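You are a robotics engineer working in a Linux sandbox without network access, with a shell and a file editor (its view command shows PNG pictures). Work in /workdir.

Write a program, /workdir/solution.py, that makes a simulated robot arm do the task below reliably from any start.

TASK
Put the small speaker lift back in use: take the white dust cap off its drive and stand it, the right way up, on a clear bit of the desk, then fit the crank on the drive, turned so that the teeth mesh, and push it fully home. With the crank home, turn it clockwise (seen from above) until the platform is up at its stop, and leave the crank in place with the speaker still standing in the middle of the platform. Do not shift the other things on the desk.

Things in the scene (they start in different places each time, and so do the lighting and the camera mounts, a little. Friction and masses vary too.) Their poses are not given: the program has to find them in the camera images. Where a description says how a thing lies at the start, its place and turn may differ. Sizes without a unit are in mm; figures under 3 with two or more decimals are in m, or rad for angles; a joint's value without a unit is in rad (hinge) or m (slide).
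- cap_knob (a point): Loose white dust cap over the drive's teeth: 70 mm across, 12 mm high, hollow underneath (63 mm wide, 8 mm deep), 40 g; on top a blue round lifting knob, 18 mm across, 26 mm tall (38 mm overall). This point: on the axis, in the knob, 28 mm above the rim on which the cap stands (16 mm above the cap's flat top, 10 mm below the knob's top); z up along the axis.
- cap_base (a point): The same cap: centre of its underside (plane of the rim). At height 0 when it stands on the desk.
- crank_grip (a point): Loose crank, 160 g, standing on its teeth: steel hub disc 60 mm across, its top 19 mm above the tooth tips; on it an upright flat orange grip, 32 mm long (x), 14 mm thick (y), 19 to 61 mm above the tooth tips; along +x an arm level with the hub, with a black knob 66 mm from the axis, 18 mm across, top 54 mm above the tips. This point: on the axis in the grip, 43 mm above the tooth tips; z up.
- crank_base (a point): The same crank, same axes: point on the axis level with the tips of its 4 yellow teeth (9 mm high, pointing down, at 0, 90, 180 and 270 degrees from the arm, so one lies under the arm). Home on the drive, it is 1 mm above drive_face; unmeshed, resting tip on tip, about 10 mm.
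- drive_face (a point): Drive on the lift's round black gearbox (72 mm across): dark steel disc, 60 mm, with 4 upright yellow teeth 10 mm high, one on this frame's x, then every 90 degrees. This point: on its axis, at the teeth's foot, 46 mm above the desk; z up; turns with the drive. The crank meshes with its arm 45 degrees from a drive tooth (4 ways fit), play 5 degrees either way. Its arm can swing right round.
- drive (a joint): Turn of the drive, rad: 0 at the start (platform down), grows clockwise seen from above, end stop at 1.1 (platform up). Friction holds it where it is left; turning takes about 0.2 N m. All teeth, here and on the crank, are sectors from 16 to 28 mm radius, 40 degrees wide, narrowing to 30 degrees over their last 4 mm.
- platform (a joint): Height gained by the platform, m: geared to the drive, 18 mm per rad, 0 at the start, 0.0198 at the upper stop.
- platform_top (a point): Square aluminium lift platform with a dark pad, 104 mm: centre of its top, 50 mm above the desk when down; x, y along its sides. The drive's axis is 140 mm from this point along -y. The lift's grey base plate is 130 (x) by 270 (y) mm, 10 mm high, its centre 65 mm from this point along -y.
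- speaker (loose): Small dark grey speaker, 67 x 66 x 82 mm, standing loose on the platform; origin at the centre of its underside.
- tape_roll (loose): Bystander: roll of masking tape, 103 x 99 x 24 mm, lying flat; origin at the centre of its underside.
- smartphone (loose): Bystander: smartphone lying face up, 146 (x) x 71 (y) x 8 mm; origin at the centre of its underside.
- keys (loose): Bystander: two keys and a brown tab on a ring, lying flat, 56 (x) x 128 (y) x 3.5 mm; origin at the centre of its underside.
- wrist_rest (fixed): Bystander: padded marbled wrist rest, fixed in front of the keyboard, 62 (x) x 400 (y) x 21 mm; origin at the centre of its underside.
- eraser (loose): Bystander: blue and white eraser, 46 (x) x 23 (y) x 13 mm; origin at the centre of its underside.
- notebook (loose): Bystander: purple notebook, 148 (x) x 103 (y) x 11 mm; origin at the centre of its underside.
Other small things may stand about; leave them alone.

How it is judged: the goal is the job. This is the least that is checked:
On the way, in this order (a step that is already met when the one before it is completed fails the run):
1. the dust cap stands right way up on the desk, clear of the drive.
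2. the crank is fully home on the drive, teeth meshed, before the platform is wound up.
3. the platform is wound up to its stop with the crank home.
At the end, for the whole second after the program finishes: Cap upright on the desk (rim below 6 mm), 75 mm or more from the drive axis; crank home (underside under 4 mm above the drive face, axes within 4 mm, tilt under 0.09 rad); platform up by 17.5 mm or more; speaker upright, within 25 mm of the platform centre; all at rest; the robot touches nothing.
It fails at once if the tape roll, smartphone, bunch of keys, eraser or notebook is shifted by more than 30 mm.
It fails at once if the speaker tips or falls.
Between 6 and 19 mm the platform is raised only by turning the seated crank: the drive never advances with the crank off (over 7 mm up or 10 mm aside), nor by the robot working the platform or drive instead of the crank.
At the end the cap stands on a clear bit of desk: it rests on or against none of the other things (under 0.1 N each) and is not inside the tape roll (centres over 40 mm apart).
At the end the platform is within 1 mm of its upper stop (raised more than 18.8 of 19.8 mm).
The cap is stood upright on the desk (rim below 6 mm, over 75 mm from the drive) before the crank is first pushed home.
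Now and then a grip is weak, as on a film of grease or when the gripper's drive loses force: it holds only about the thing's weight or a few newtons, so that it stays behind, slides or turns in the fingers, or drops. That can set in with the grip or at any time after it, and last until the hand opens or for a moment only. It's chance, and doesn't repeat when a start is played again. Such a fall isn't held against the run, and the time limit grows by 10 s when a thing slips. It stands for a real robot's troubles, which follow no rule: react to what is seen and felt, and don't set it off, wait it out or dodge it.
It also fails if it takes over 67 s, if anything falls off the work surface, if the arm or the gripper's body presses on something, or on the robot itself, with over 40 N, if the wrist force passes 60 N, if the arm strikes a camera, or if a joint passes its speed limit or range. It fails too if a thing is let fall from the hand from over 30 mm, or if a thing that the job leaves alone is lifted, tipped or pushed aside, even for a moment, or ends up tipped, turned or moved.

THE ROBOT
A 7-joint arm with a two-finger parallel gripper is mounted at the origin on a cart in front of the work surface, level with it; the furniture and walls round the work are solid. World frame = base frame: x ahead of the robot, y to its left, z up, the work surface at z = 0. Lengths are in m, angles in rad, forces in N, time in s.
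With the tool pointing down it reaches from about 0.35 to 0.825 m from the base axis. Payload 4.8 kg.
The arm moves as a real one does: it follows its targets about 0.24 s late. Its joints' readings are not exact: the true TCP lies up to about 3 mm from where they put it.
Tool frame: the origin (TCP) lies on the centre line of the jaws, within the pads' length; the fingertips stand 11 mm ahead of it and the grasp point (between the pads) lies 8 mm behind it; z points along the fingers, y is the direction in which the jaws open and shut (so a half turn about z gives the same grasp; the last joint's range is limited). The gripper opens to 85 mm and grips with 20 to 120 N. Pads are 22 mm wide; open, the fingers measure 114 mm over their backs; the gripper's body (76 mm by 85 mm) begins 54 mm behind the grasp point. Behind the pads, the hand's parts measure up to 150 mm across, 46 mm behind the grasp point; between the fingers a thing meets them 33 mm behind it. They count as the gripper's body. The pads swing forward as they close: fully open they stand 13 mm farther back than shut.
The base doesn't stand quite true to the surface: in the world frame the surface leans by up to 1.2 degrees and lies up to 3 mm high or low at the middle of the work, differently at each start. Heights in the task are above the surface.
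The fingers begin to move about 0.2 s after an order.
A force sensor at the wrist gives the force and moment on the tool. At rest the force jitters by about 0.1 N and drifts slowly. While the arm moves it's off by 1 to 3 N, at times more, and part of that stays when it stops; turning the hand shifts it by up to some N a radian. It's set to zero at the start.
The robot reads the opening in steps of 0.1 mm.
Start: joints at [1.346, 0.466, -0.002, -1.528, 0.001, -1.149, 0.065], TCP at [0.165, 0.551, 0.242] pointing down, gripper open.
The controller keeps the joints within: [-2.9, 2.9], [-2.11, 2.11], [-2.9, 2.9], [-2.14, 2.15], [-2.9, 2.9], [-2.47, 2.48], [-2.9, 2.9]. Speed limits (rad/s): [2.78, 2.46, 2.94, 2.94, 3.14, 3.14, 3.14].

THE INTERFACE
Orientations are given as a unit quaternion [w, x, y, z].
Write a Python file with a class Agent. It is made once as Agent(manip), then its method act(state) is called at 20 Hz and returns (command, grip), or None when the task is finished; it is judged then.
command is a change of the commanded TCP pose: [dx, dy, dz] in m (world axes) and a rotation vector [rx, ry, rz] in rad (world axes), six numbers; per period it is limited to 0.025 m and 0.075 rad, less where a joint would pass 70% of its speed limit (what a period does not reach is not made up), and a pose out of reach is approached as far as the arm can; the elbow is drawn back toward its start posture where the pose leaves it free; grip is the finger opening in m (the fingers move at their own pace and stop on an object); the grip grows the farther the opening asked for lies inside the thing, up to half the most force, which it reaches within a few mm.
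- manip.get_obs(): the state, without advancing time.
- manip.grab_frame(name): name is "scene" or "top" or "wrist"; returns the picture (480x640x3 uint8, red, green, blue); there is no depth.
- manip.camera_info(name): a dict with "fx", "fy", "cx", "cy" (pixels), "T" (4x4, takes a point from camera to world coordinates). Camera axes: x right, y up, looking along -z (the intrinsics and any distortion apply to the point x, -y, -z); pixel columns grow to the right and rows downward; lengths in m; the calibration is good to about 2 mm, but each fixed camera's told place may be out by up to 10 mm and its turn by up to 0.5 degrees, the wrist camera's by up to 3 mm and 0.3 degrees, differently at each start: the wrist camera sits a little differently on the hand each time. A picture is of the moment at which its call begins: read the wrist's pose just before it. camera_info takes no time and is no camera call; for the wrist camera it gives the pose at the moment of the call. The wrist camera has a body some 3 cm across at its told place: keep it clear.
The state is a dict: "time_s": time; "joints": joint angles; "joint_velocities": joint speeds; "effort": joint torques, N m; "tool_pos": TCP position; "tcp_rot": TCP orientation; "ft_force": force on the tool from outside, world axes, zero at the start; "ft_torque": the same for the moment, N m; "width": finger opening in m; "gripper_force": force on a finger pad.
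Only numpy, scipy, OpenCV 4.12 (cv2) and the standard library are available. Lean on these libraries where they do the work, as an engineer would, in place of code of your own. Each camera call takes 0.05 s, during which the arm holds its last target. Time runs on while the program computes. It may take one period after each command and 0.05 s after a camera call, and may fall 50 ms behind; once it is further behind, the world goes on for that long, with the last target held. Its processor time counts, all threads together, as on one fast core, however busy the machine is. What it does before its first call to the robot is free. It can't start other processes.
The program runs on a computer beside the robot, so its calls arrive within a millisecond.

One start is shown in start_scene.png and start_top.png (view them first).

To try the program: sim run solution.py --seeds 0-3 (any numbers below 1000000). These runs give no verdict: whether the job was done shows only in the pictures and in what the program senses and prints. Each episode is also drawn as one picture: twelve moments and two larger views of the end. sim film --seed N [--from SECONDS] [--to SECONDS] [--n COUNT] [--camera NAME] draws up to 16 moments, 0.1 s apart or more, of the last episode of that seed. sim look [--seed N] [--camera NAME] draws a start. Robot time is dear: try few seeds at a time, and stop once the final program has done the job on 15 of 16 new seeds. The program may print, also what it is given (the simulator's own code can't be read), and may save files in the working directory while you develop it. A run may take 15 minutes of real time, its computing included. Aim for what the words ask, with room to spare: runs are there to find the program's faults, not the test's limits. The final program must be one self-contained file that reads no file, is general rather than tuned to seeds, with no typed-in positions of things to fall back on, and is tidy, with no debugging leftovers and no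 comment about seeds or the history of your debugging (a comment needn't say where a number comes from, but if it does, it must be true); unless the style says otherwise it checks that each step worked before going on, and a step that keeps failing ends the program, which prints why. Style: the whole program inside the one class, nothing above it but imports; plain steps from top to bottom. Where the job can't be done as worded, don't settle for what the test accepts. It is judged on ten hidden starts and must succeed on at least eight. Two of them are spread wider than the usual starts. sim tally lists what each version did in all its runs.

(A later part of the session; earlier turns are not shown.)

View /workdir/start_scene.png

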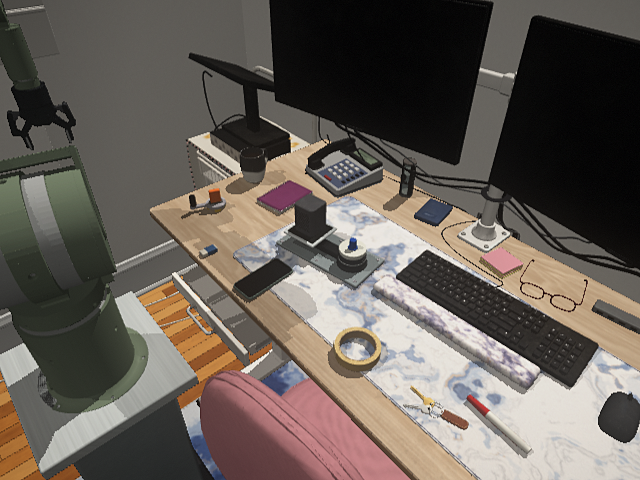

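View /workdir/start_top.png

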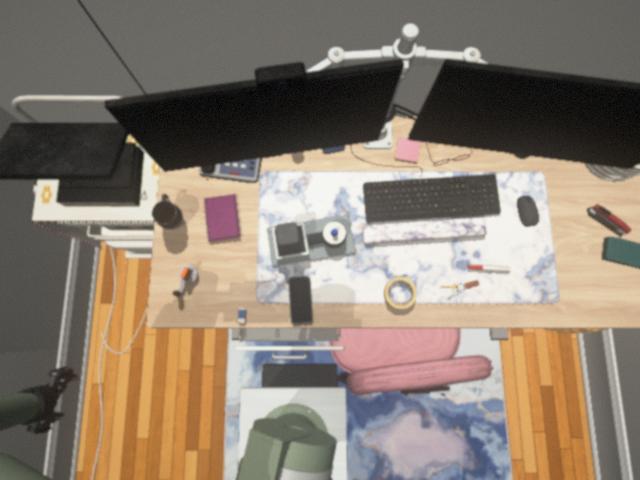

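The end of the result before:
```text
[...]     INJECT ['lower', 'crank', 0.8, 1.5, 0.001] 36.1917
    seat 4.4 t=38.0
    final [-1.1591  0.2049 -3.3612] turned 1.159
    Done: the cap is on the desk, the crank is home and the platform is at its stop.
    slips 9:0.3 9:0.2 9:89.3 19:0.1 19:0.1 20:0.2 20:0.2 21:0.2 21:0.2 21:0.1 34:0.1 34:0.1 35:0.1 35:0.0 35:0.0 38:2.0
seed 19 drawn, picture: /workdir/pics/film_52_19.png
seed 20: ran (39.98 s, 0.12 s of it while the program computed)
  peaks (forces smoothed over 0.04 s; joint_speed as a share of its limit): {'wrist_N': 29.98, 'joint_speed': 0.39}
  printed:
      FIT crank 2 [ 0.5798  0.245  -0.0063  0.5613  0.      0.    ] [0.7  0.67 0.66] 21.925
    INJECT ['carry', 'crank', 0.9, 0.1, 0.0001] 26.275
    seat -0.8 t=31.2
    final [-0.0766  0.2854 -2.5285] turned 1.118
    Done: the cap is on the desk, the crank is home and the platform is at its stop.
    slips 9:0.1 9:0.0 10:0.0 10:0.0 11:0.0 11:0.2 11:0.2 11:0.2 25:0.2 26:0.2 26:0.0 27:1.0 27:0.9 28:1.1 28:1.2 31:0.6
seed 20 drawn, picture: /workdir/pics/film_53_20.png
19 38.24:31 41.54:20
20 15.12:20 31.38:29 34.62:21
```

```bash
cd /workdir; sim run solution.py --seeds 1000-1007 | grep -v printed
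```

```text
seed 1000: ran (39.29 s, 0.14 s of it while the program computed)
  peaks (forces smoothed over 0.04 s; joint_speed as a share of its limit): {'wrist_N': 26.03, 'joint_speed': 0.39}
    Done: the cap is on the desk, the crank is home and the platform is at its stop.
seed 1001: ran (37.97 s, 0.12 s of it while the program computed)
  peaks (forces smoothed over 0.04 s; joint_speed as a share of its limit): {'wrist_N': 26.55, 'joint_speed': 0.59}
    Done: the cap is on the desk, the crank is home and the platform is at its stop.
seed 1002: ran (36.18 s, 0.13 s of it while the program computed)
  peaks (forces smoothed over 0.04 s; joint_speed as a share of its limit): {'wrist_N': 33.34, 'joint_speed': 0.38}
    Done: the cap is on the desk, the crank is home and the platform is at its stop.
seed 1003: ran (40.73 s, 0.13 s of it while the program computed)
  peaks (forces smoothed over 0.04 s; joint_speed as a share of its limit): {'wrist_N': 24.87, 'joint_speed': 0.38}
    Done: the cap is on the desk, the crank is home and the platform is at its stop.
seed 1004: ran (40.26 s, 0.16 s of it while the program computed)
  peaks (forces smoothed over 0.04 s; joint_speed as a share of its limit): {'wrist_N': 29.88, 'joint_speed': 0.4}
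    Done: the cap is on the desk, the crank is home and the platform is at its stop.
seed 1005: ran (39.14 s, 0.14 s of it while the program computed)
  peaks (forces smoothed over 0.04 s; joint_speed as a share of its limit): {'wrist_N': 25.94, 'joint_speed': 0.4}
    Done: the cap is on the desk, the crank is home and the platform is at its stop.
seed 1006: ran (38.93 s, 0.12 s of it while the program computed)
  peaks (forces smoothed over 0.04 s; joint_speed as a share of its limit): {'wrist_N': 28.67, 'joint_speed': 0.4}
    Done: the cap is on the desk, the crank is home and the platform is at its stop.
seed 1007: ran (36.18 s, 0.12 s of it while the program computed)
  peaks (forces smoothed over 0.04 s; joint_speed as a share of its limit): {'wrist_N': 28.18, 'joint_speed': 0.4}
    Done: the cap is on the desk, the crank is home and the platform is at its stop.
seed 1000 drawn, picture: /workdir/pics/film_61_1000.png
seed 1001 drawn, picture: /workdir/pics/film_61_1001.png
seed 1002 drawn, picture: /workdir/pics/film_61_1002.png
seed 1003 drawn, picture: /workdir/pics/film_61_1003.png
seed 1004 drawn, picture: /workdir/pics/film_61_1004.png
seed 1005 drawn, picture: /workdir/pics/film_61_1005.png
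seed 1006 drawn, picture: /workdir/pics/film_61_1006.png
seed 1007 drawn, picture: /workdir/pics/film_61_1007.png
8 run
```

```bash
cd /workdir; sim run solution.py --seeds 1008-1015 | grep -v -e printed -e drawn
python3 - <<'E'
import cv2,glob,numpy as np
for k,r in enumerate((range(1000,1008),range(1008,1016))):
    o=[]
    for s in r:
        im=cv2.imread(sorted(glob.glob(f'pics/film_*_{s}.png'))[-1])
        a=cv2.resize(im[675:,:600],(400,300));b=cv2.resize(im[675+150:675+320,600+110:600+480],(600,276))
        b=cv2.copyMakeBorder(b,0,24,0,0,0);cv2.putText(b,str(s),(5,295),0,.6,(255,255,255),2)
        o.append(np.hstack([a,b]))
    cv2.imwrite(f'e{k}.png',np.vstack([np.hstack(o[i:i+2]) for i in range(0,8,2)]))
E
```

View /workdir/e0.png

View /workdir/e1.png

```text
seed 1008: ran (39.27 s, 0.17 s of it while the program computed)
  peaks (forces smoothed over 0.04 s; joint_speed as a share of its limit): {'wrist_N': 29.39, 'joint_speed': 0.39}
    Done: the cap is on the desk, the crank is home and the platform is at its stop.
seed 1009: ran (36.31 s, 0.16 s of it while the program computed)
  peaks (forces smoothed over 0.04 s; joint_speed as a share of its limit): {'wrist_N': 33.4, 'joint_speed': 0.4}
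    Done: the cap is on the desk, the crank is home and the platform is at its stop.
seed 1010: ran (39.78 s, 0.13 s of it while the program computed)
  peaks (forces smoothed over 0.04 s; joint_speed as a share of its limit): {'wrist_N': 22.99, 'joint_speed': 0.39}
    Done: the cap is on the desk, the crank is home and the platform is at its stop.
seed 1011: ran (37.15 s, 0.15 s of it while the program computed)
  peaks (forces smoothed over 0.04 s; joint_speed as a share of its limit): {'wrist_N': 23.47, 'joint_speed': 0.39}
    Done: the cap is on the desk, the crank is home and the platform is at its stop.
seed 1012: ran (37.5 s, 0.15 s of it while the program computed)
  peaks (forces smoothed over 0.04 s; joint_speed as a share of its limit): {'wrist_N': 22.98, 'joint_speed': 0.38}
    Done: the cap is on the desk, the crank is home and the platform is at its stop.
seed 1013: ran (36.95 s, 0.15 s of it while the program computed)
  peaks (forces smoothed over 0.04 s; joint_speed as a share of its limit): {'wrist_N': 20.06, 'joint_speed': 0.38}
    Done: the cap is on the desk, the crank is home and the platform is at its stop.
seed 1014: ran (38.63 s, 0.12 s of it while the program computed)
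  peaks (forces smoothed over 0.04 s; joint_speed as a share of its limit): {'wrist_N': 23.67, 'joint_speed': 0.39}
    Done: the cap is on the desk, the crank is home and the platform is at its stop.
seed 1015: ran (38.34 s, 0.14 s of it while the program computed)
  peaks (forces smoothed over 0.04 s; joint_speed as a share of its limit): {'wrist_N': 26.91, 'joint_speed': 0.39}
    Done: the cap is on the desk, the crank is home and the platform is at its stop.
8 run
```

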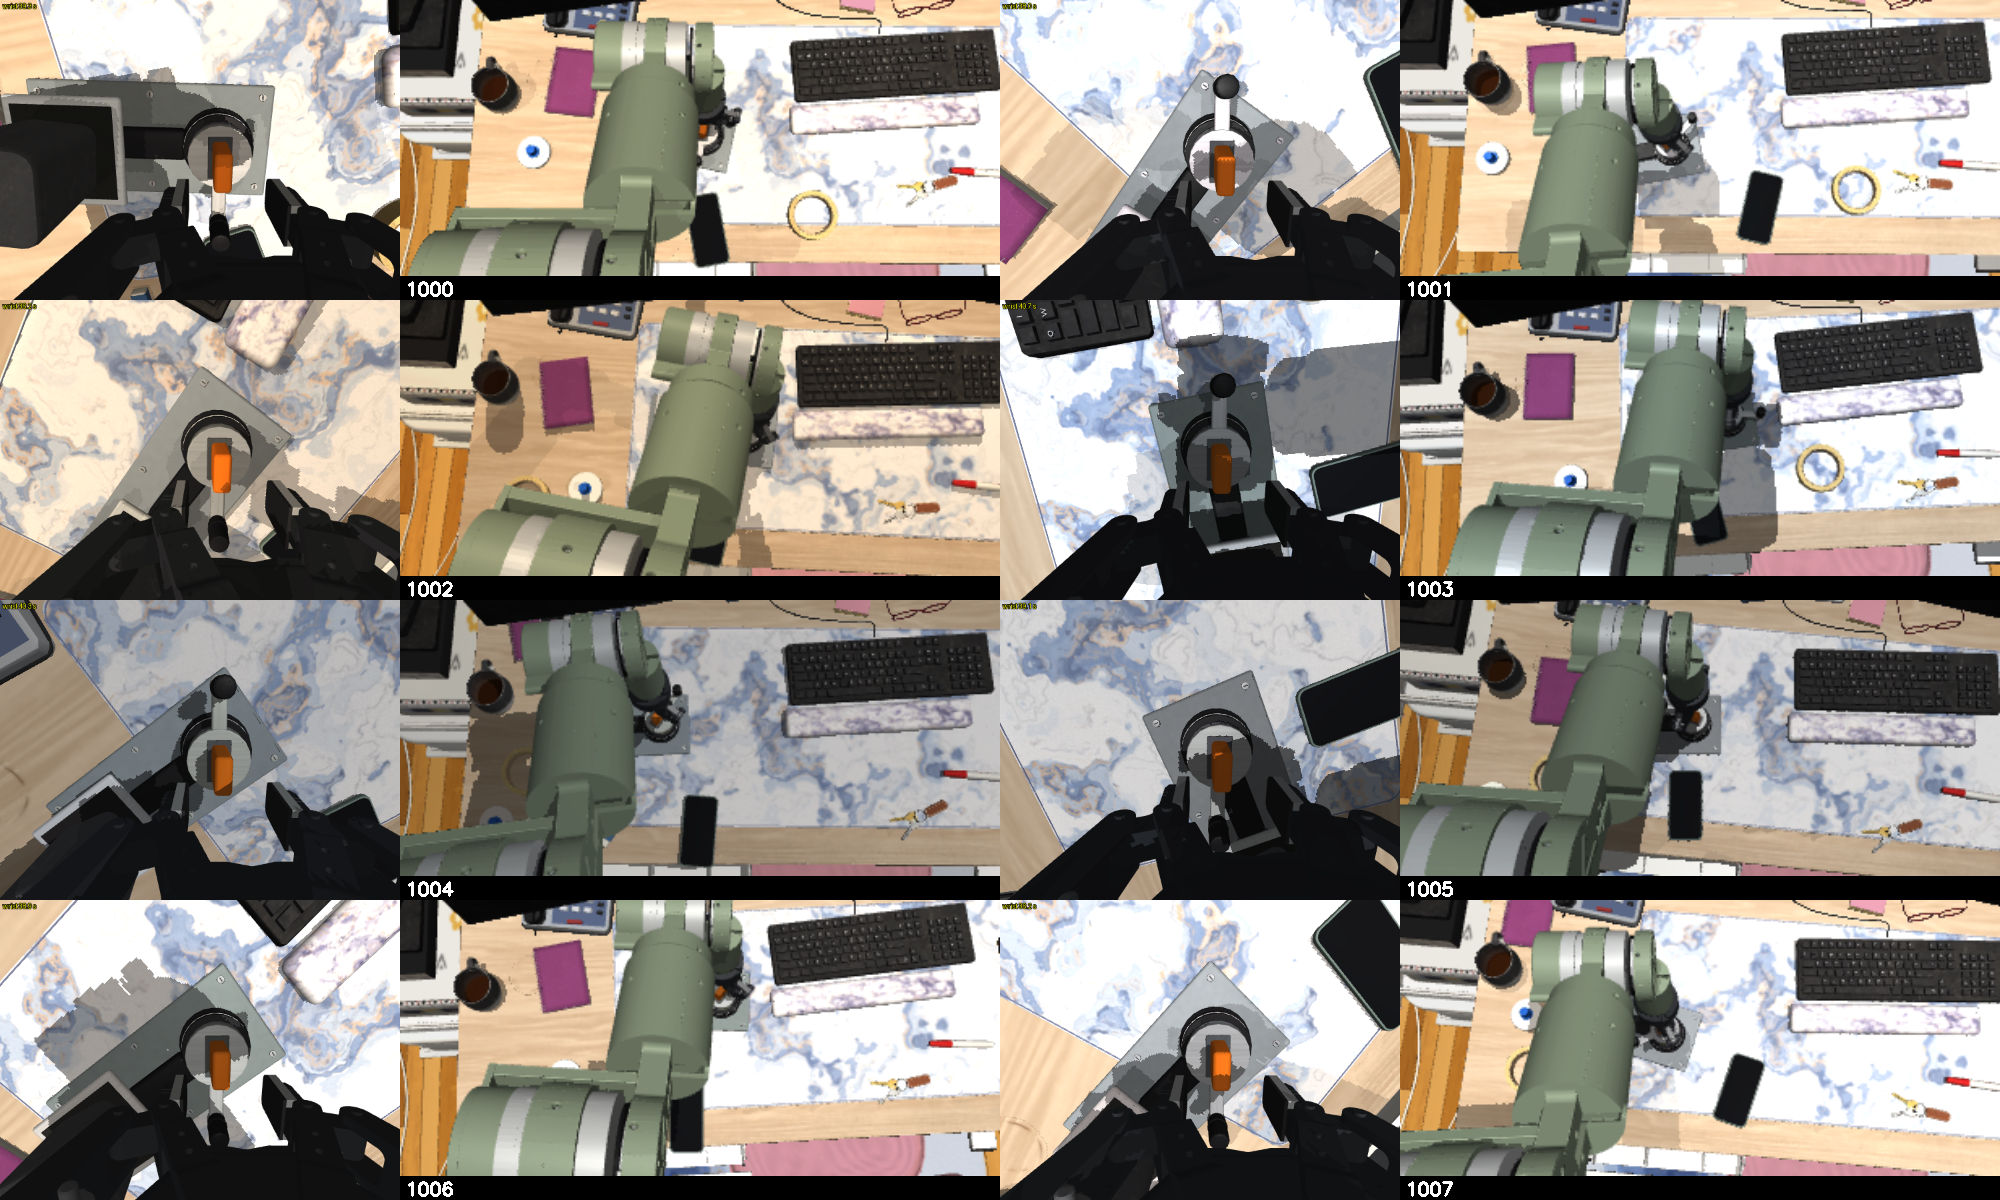

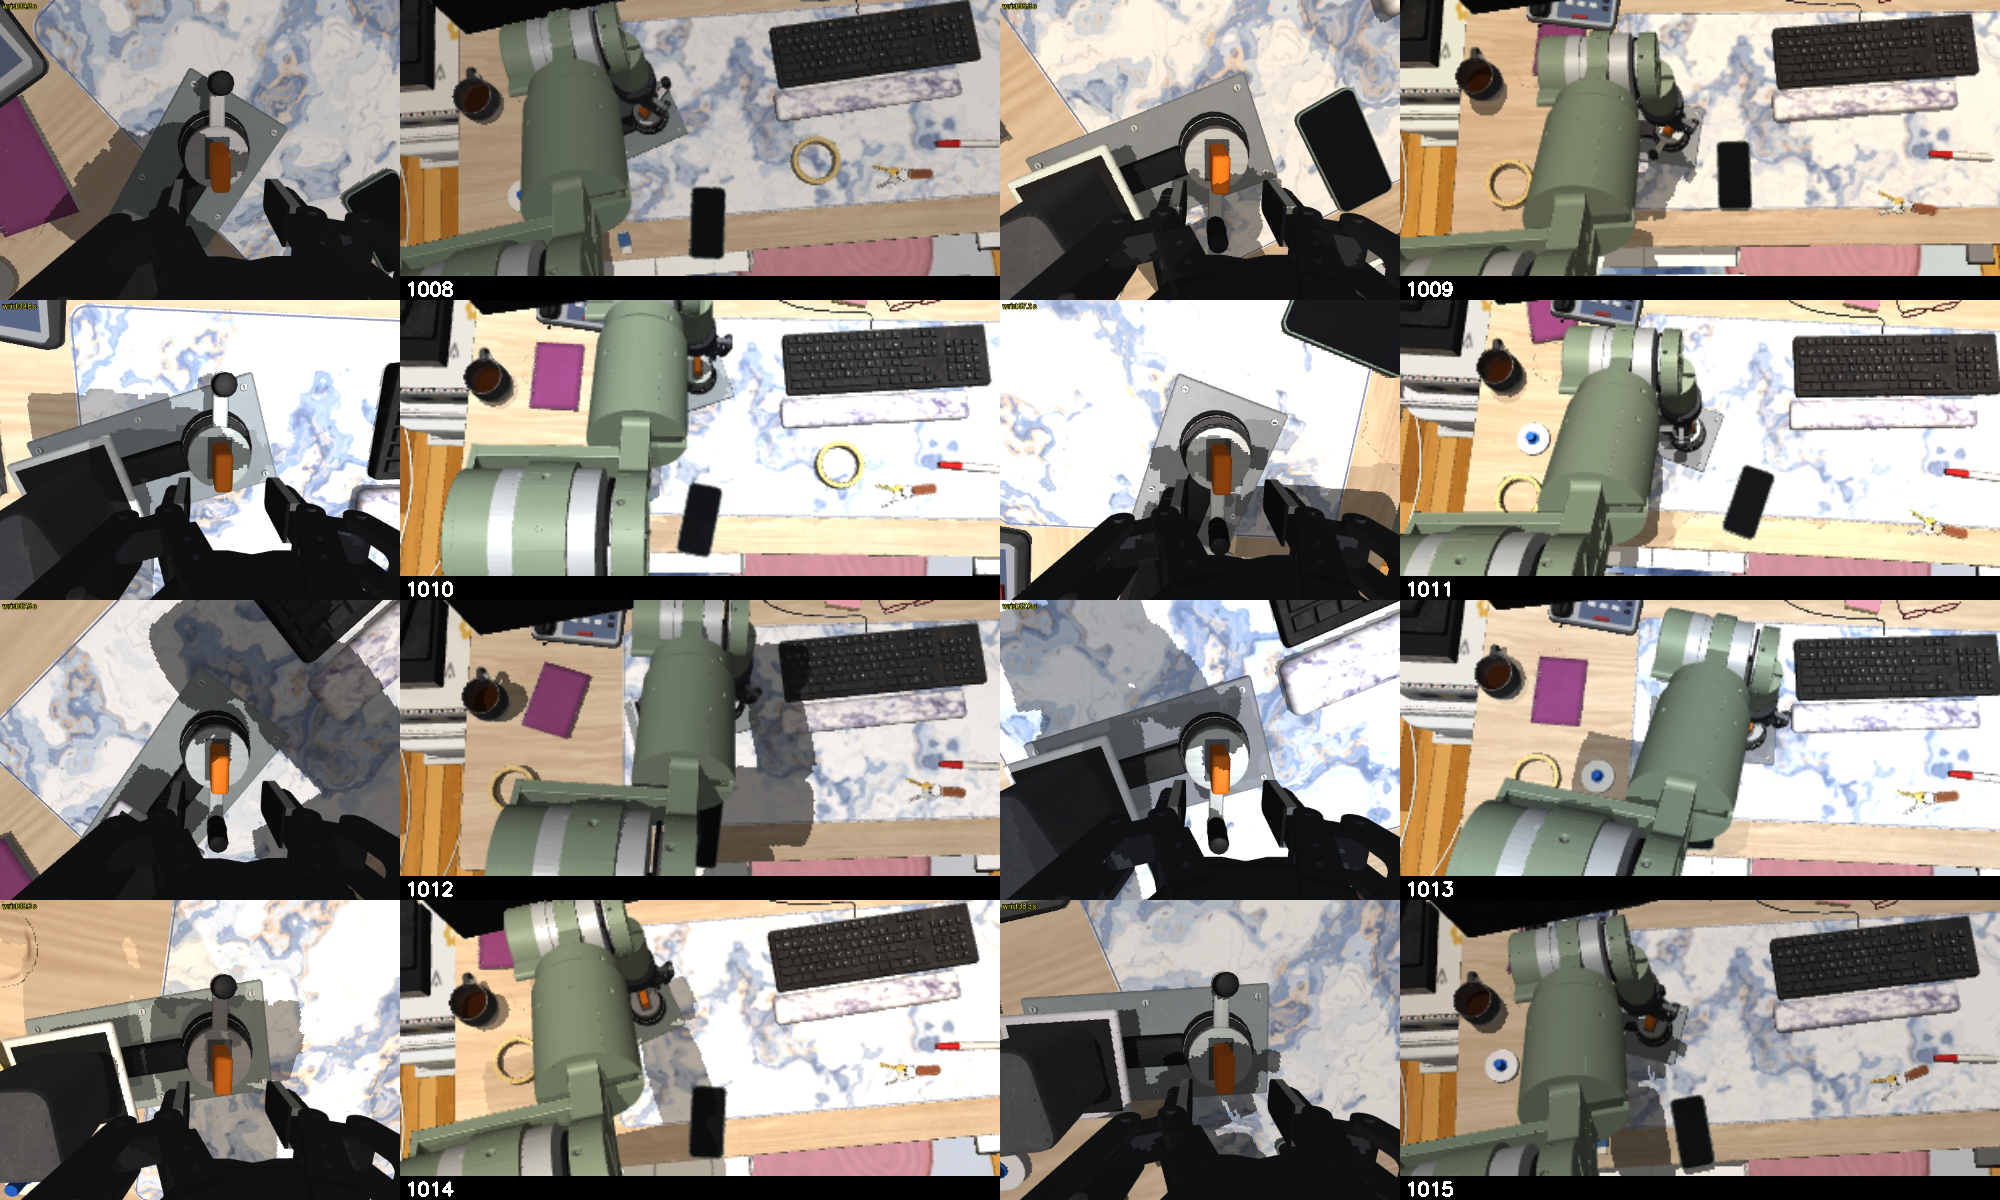

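```bash
cd /workdir; python3 - <<'E'
import cv2,glob,numpy as np
o=[]
for s in range(1000,1016):
    im=cv2.imread(sorted(glob.glob(f'pics/film_*_{s}.png'))[-1])
    c=lambda r,k:cv2.resize(im[r*225+65:r*225+205,k*300+60:k*300+230],None,fx=1.9,fy=1.9,interpolation=cv2.INTER_CUBIC)
    x=np.hstack([c(0,0),c(2,3)]);cv2.putText(x,str(s),(5,20),0,.6,(0,255,255),2);o.append(x)
o+=[o[0]*0]*2
cv2.imwrite('m.png',np.vstack([np.hstack(o[i:i+3]) for i in range(0,18,3)]))
E
sim tally | tail -25; grep -n "print\|open(" solution.py; awk 'length>120' solution.py | wc -l
```

View /workdir/m.png

```text
version 1, probe.py: 1 runs, on seeds 1; peak wrist force 0 N, highest fall 0 mm, largest shift of a thing to be left alone 0 mm
version 2, probe.py: 12 runs, on seeds 1-12; peak wrist force 0 N, highest fall 0 mm, largest shift of a thing to be left alone 0 mm
version 3, probe.py: 12 runs, on seeds 1-12; peak wrist force 0 N, highest fall 0 mm, largest shift of a thing to be left alone 0 mm
version 4, probe2.py: 2 runs, on seeds 4,11; peak wrist force 2 N, highest fall 0 mm, largest shift of a thing to be left alone 0 mm
version 5, dev.py: 1 runs, on seeds 4; peak wrist force 60 N, highest fall 0 mm, largest shift of a thing to be left alone 0 mm
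version 6, dev.py: 1 runs, on seeds 4; peak wrist force 60 N, highest fall 0 mm, largest shift of a thing to be left alone 0 mm
version 7, ex1.py: 1 runs, on seeds 11; peak wrist force 56 N, highest fall 0 mm, largest shift of a thing to be left alone 0 mm
version 8, dev.py: 10 runs, on seeds 1-3,5-10,12; peak wrist force 45 N, highest fall 0 mm, largest shift of a thing to be left alone 0 mm
version 9, inj.py: 5 runs, on seeds 9,13-14; peak wrist force 50 N, highest fall 63 mm, largest shift of a thing to be left alone 0 mm
version 10, dev.py: 4 runs, on seeds 15-18; peak wrist force 28 N, highest fall 0 mm, largest shift of a thing to be left alone 0 mm
version 11, inj.py: 4 runs, on seeds 19-20; peak wrist force 32 N, highest fall 56 mm, largest shift of a thing to be left alone 1 mm
version 12, solution.py as it stands: 16 runs, on seeds 1000-1015; peak wrist force 33 N, highest fall 1 mm, largest shift of a thing to be left alone 0 mm
59:            print("Stopped:", why)
100:                print("Done: the cap is on the desk, the crank is home and the platform is at its stop.")
102:            print("The crank is not home at the stop yet.")
133:                print("The cap slipped.")
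168:            print("The crank slipped or did not go home.")
0
```

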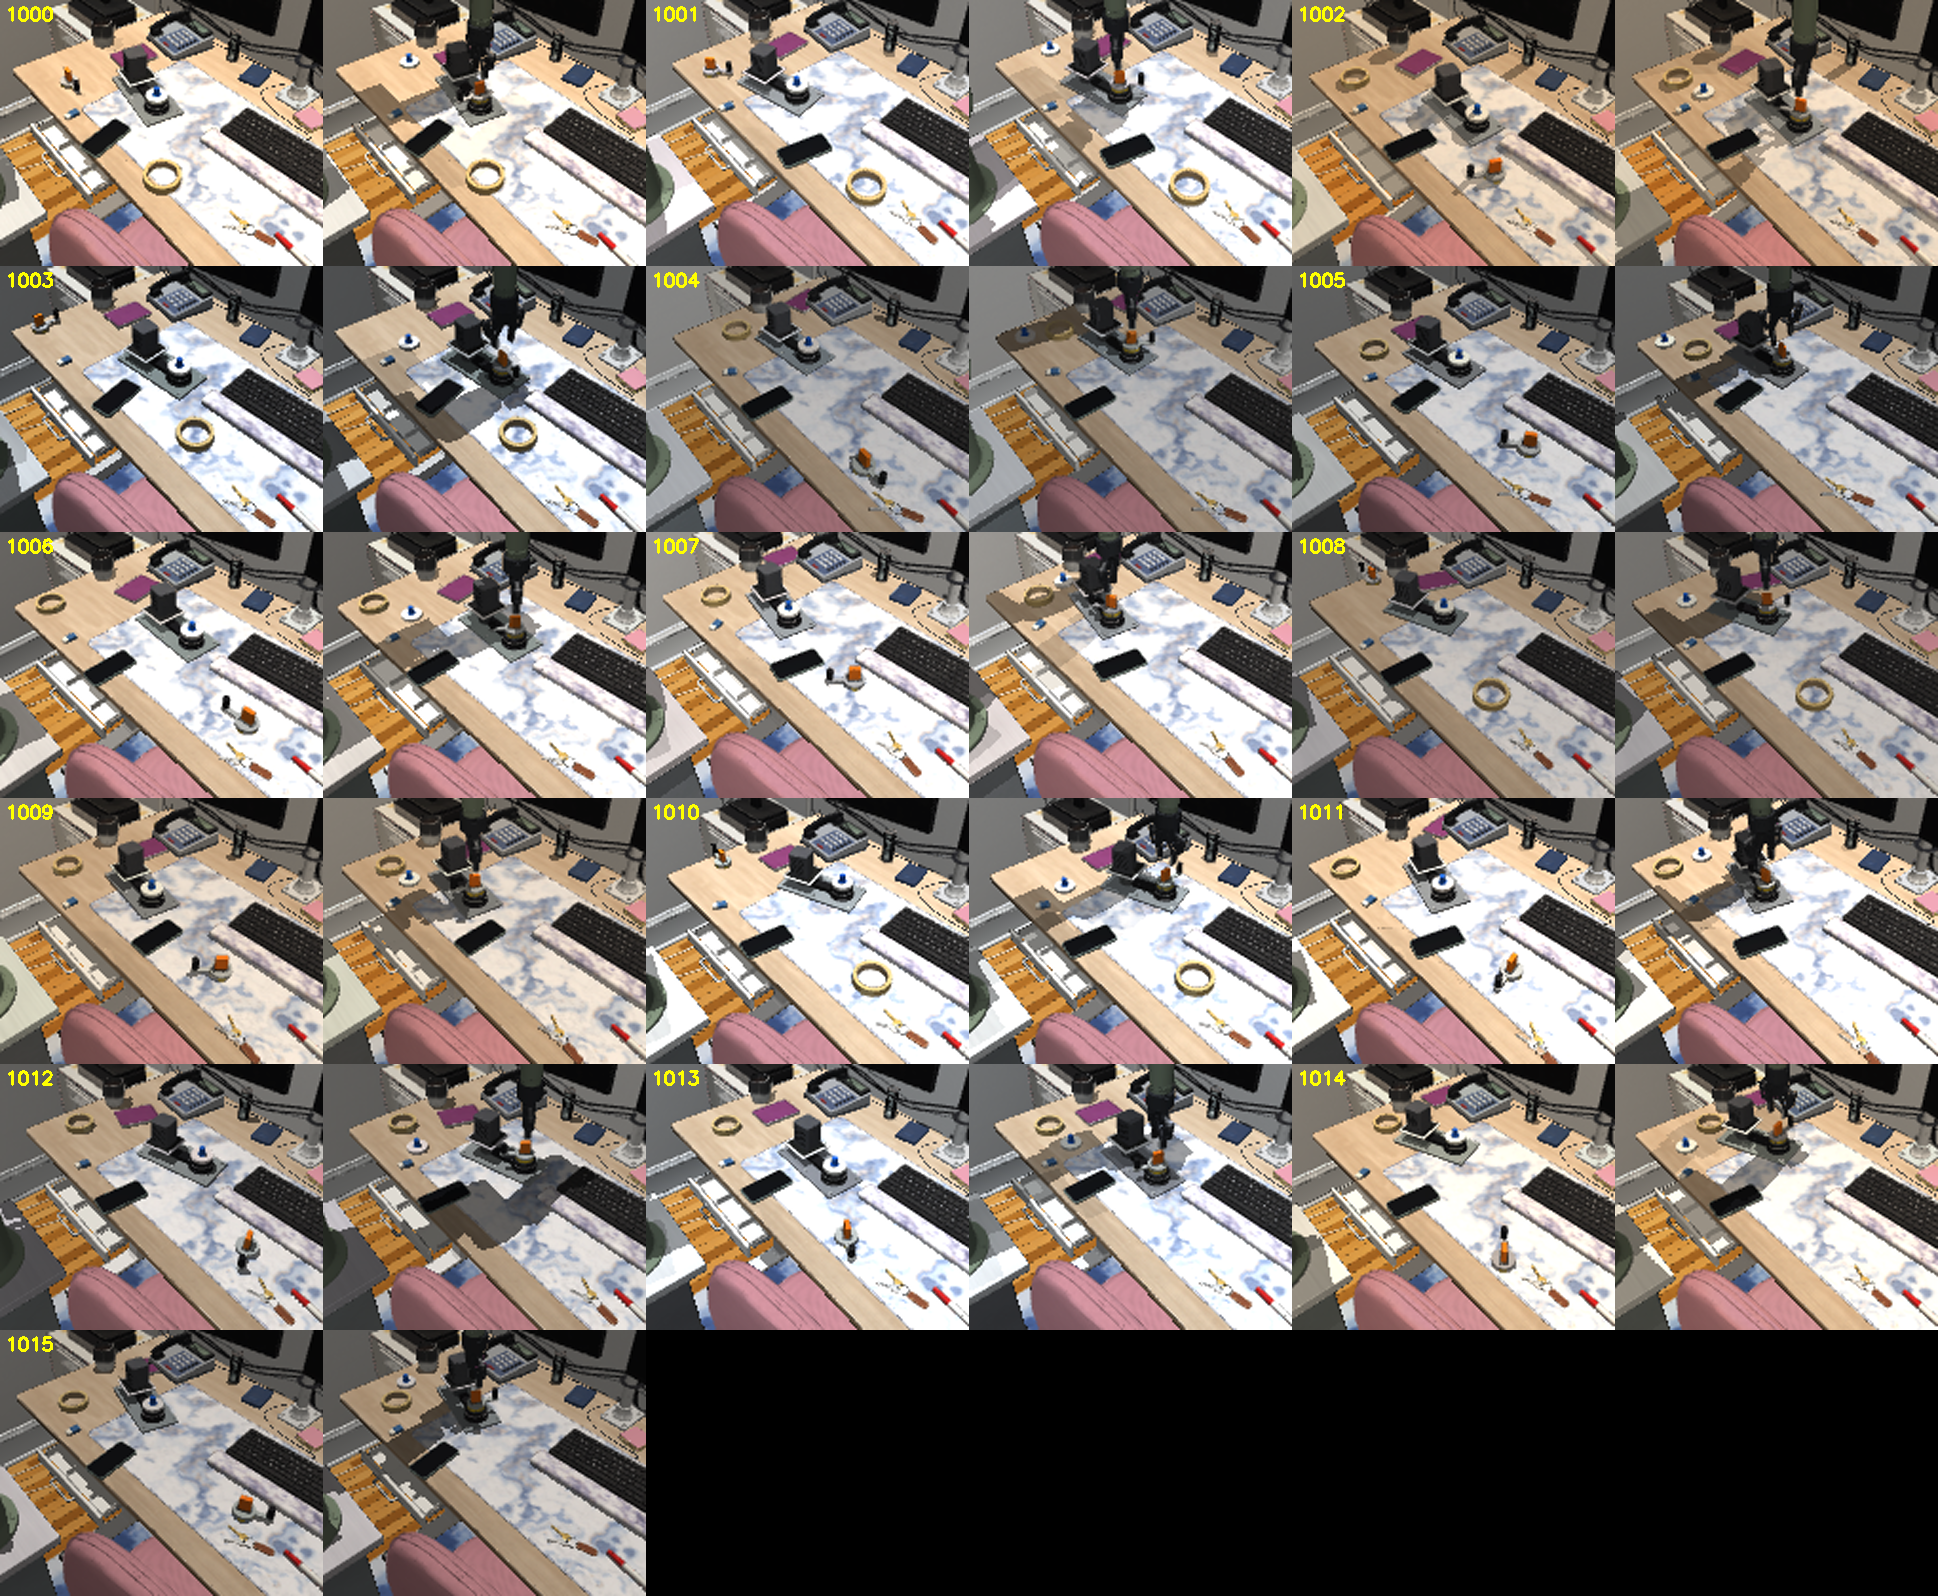

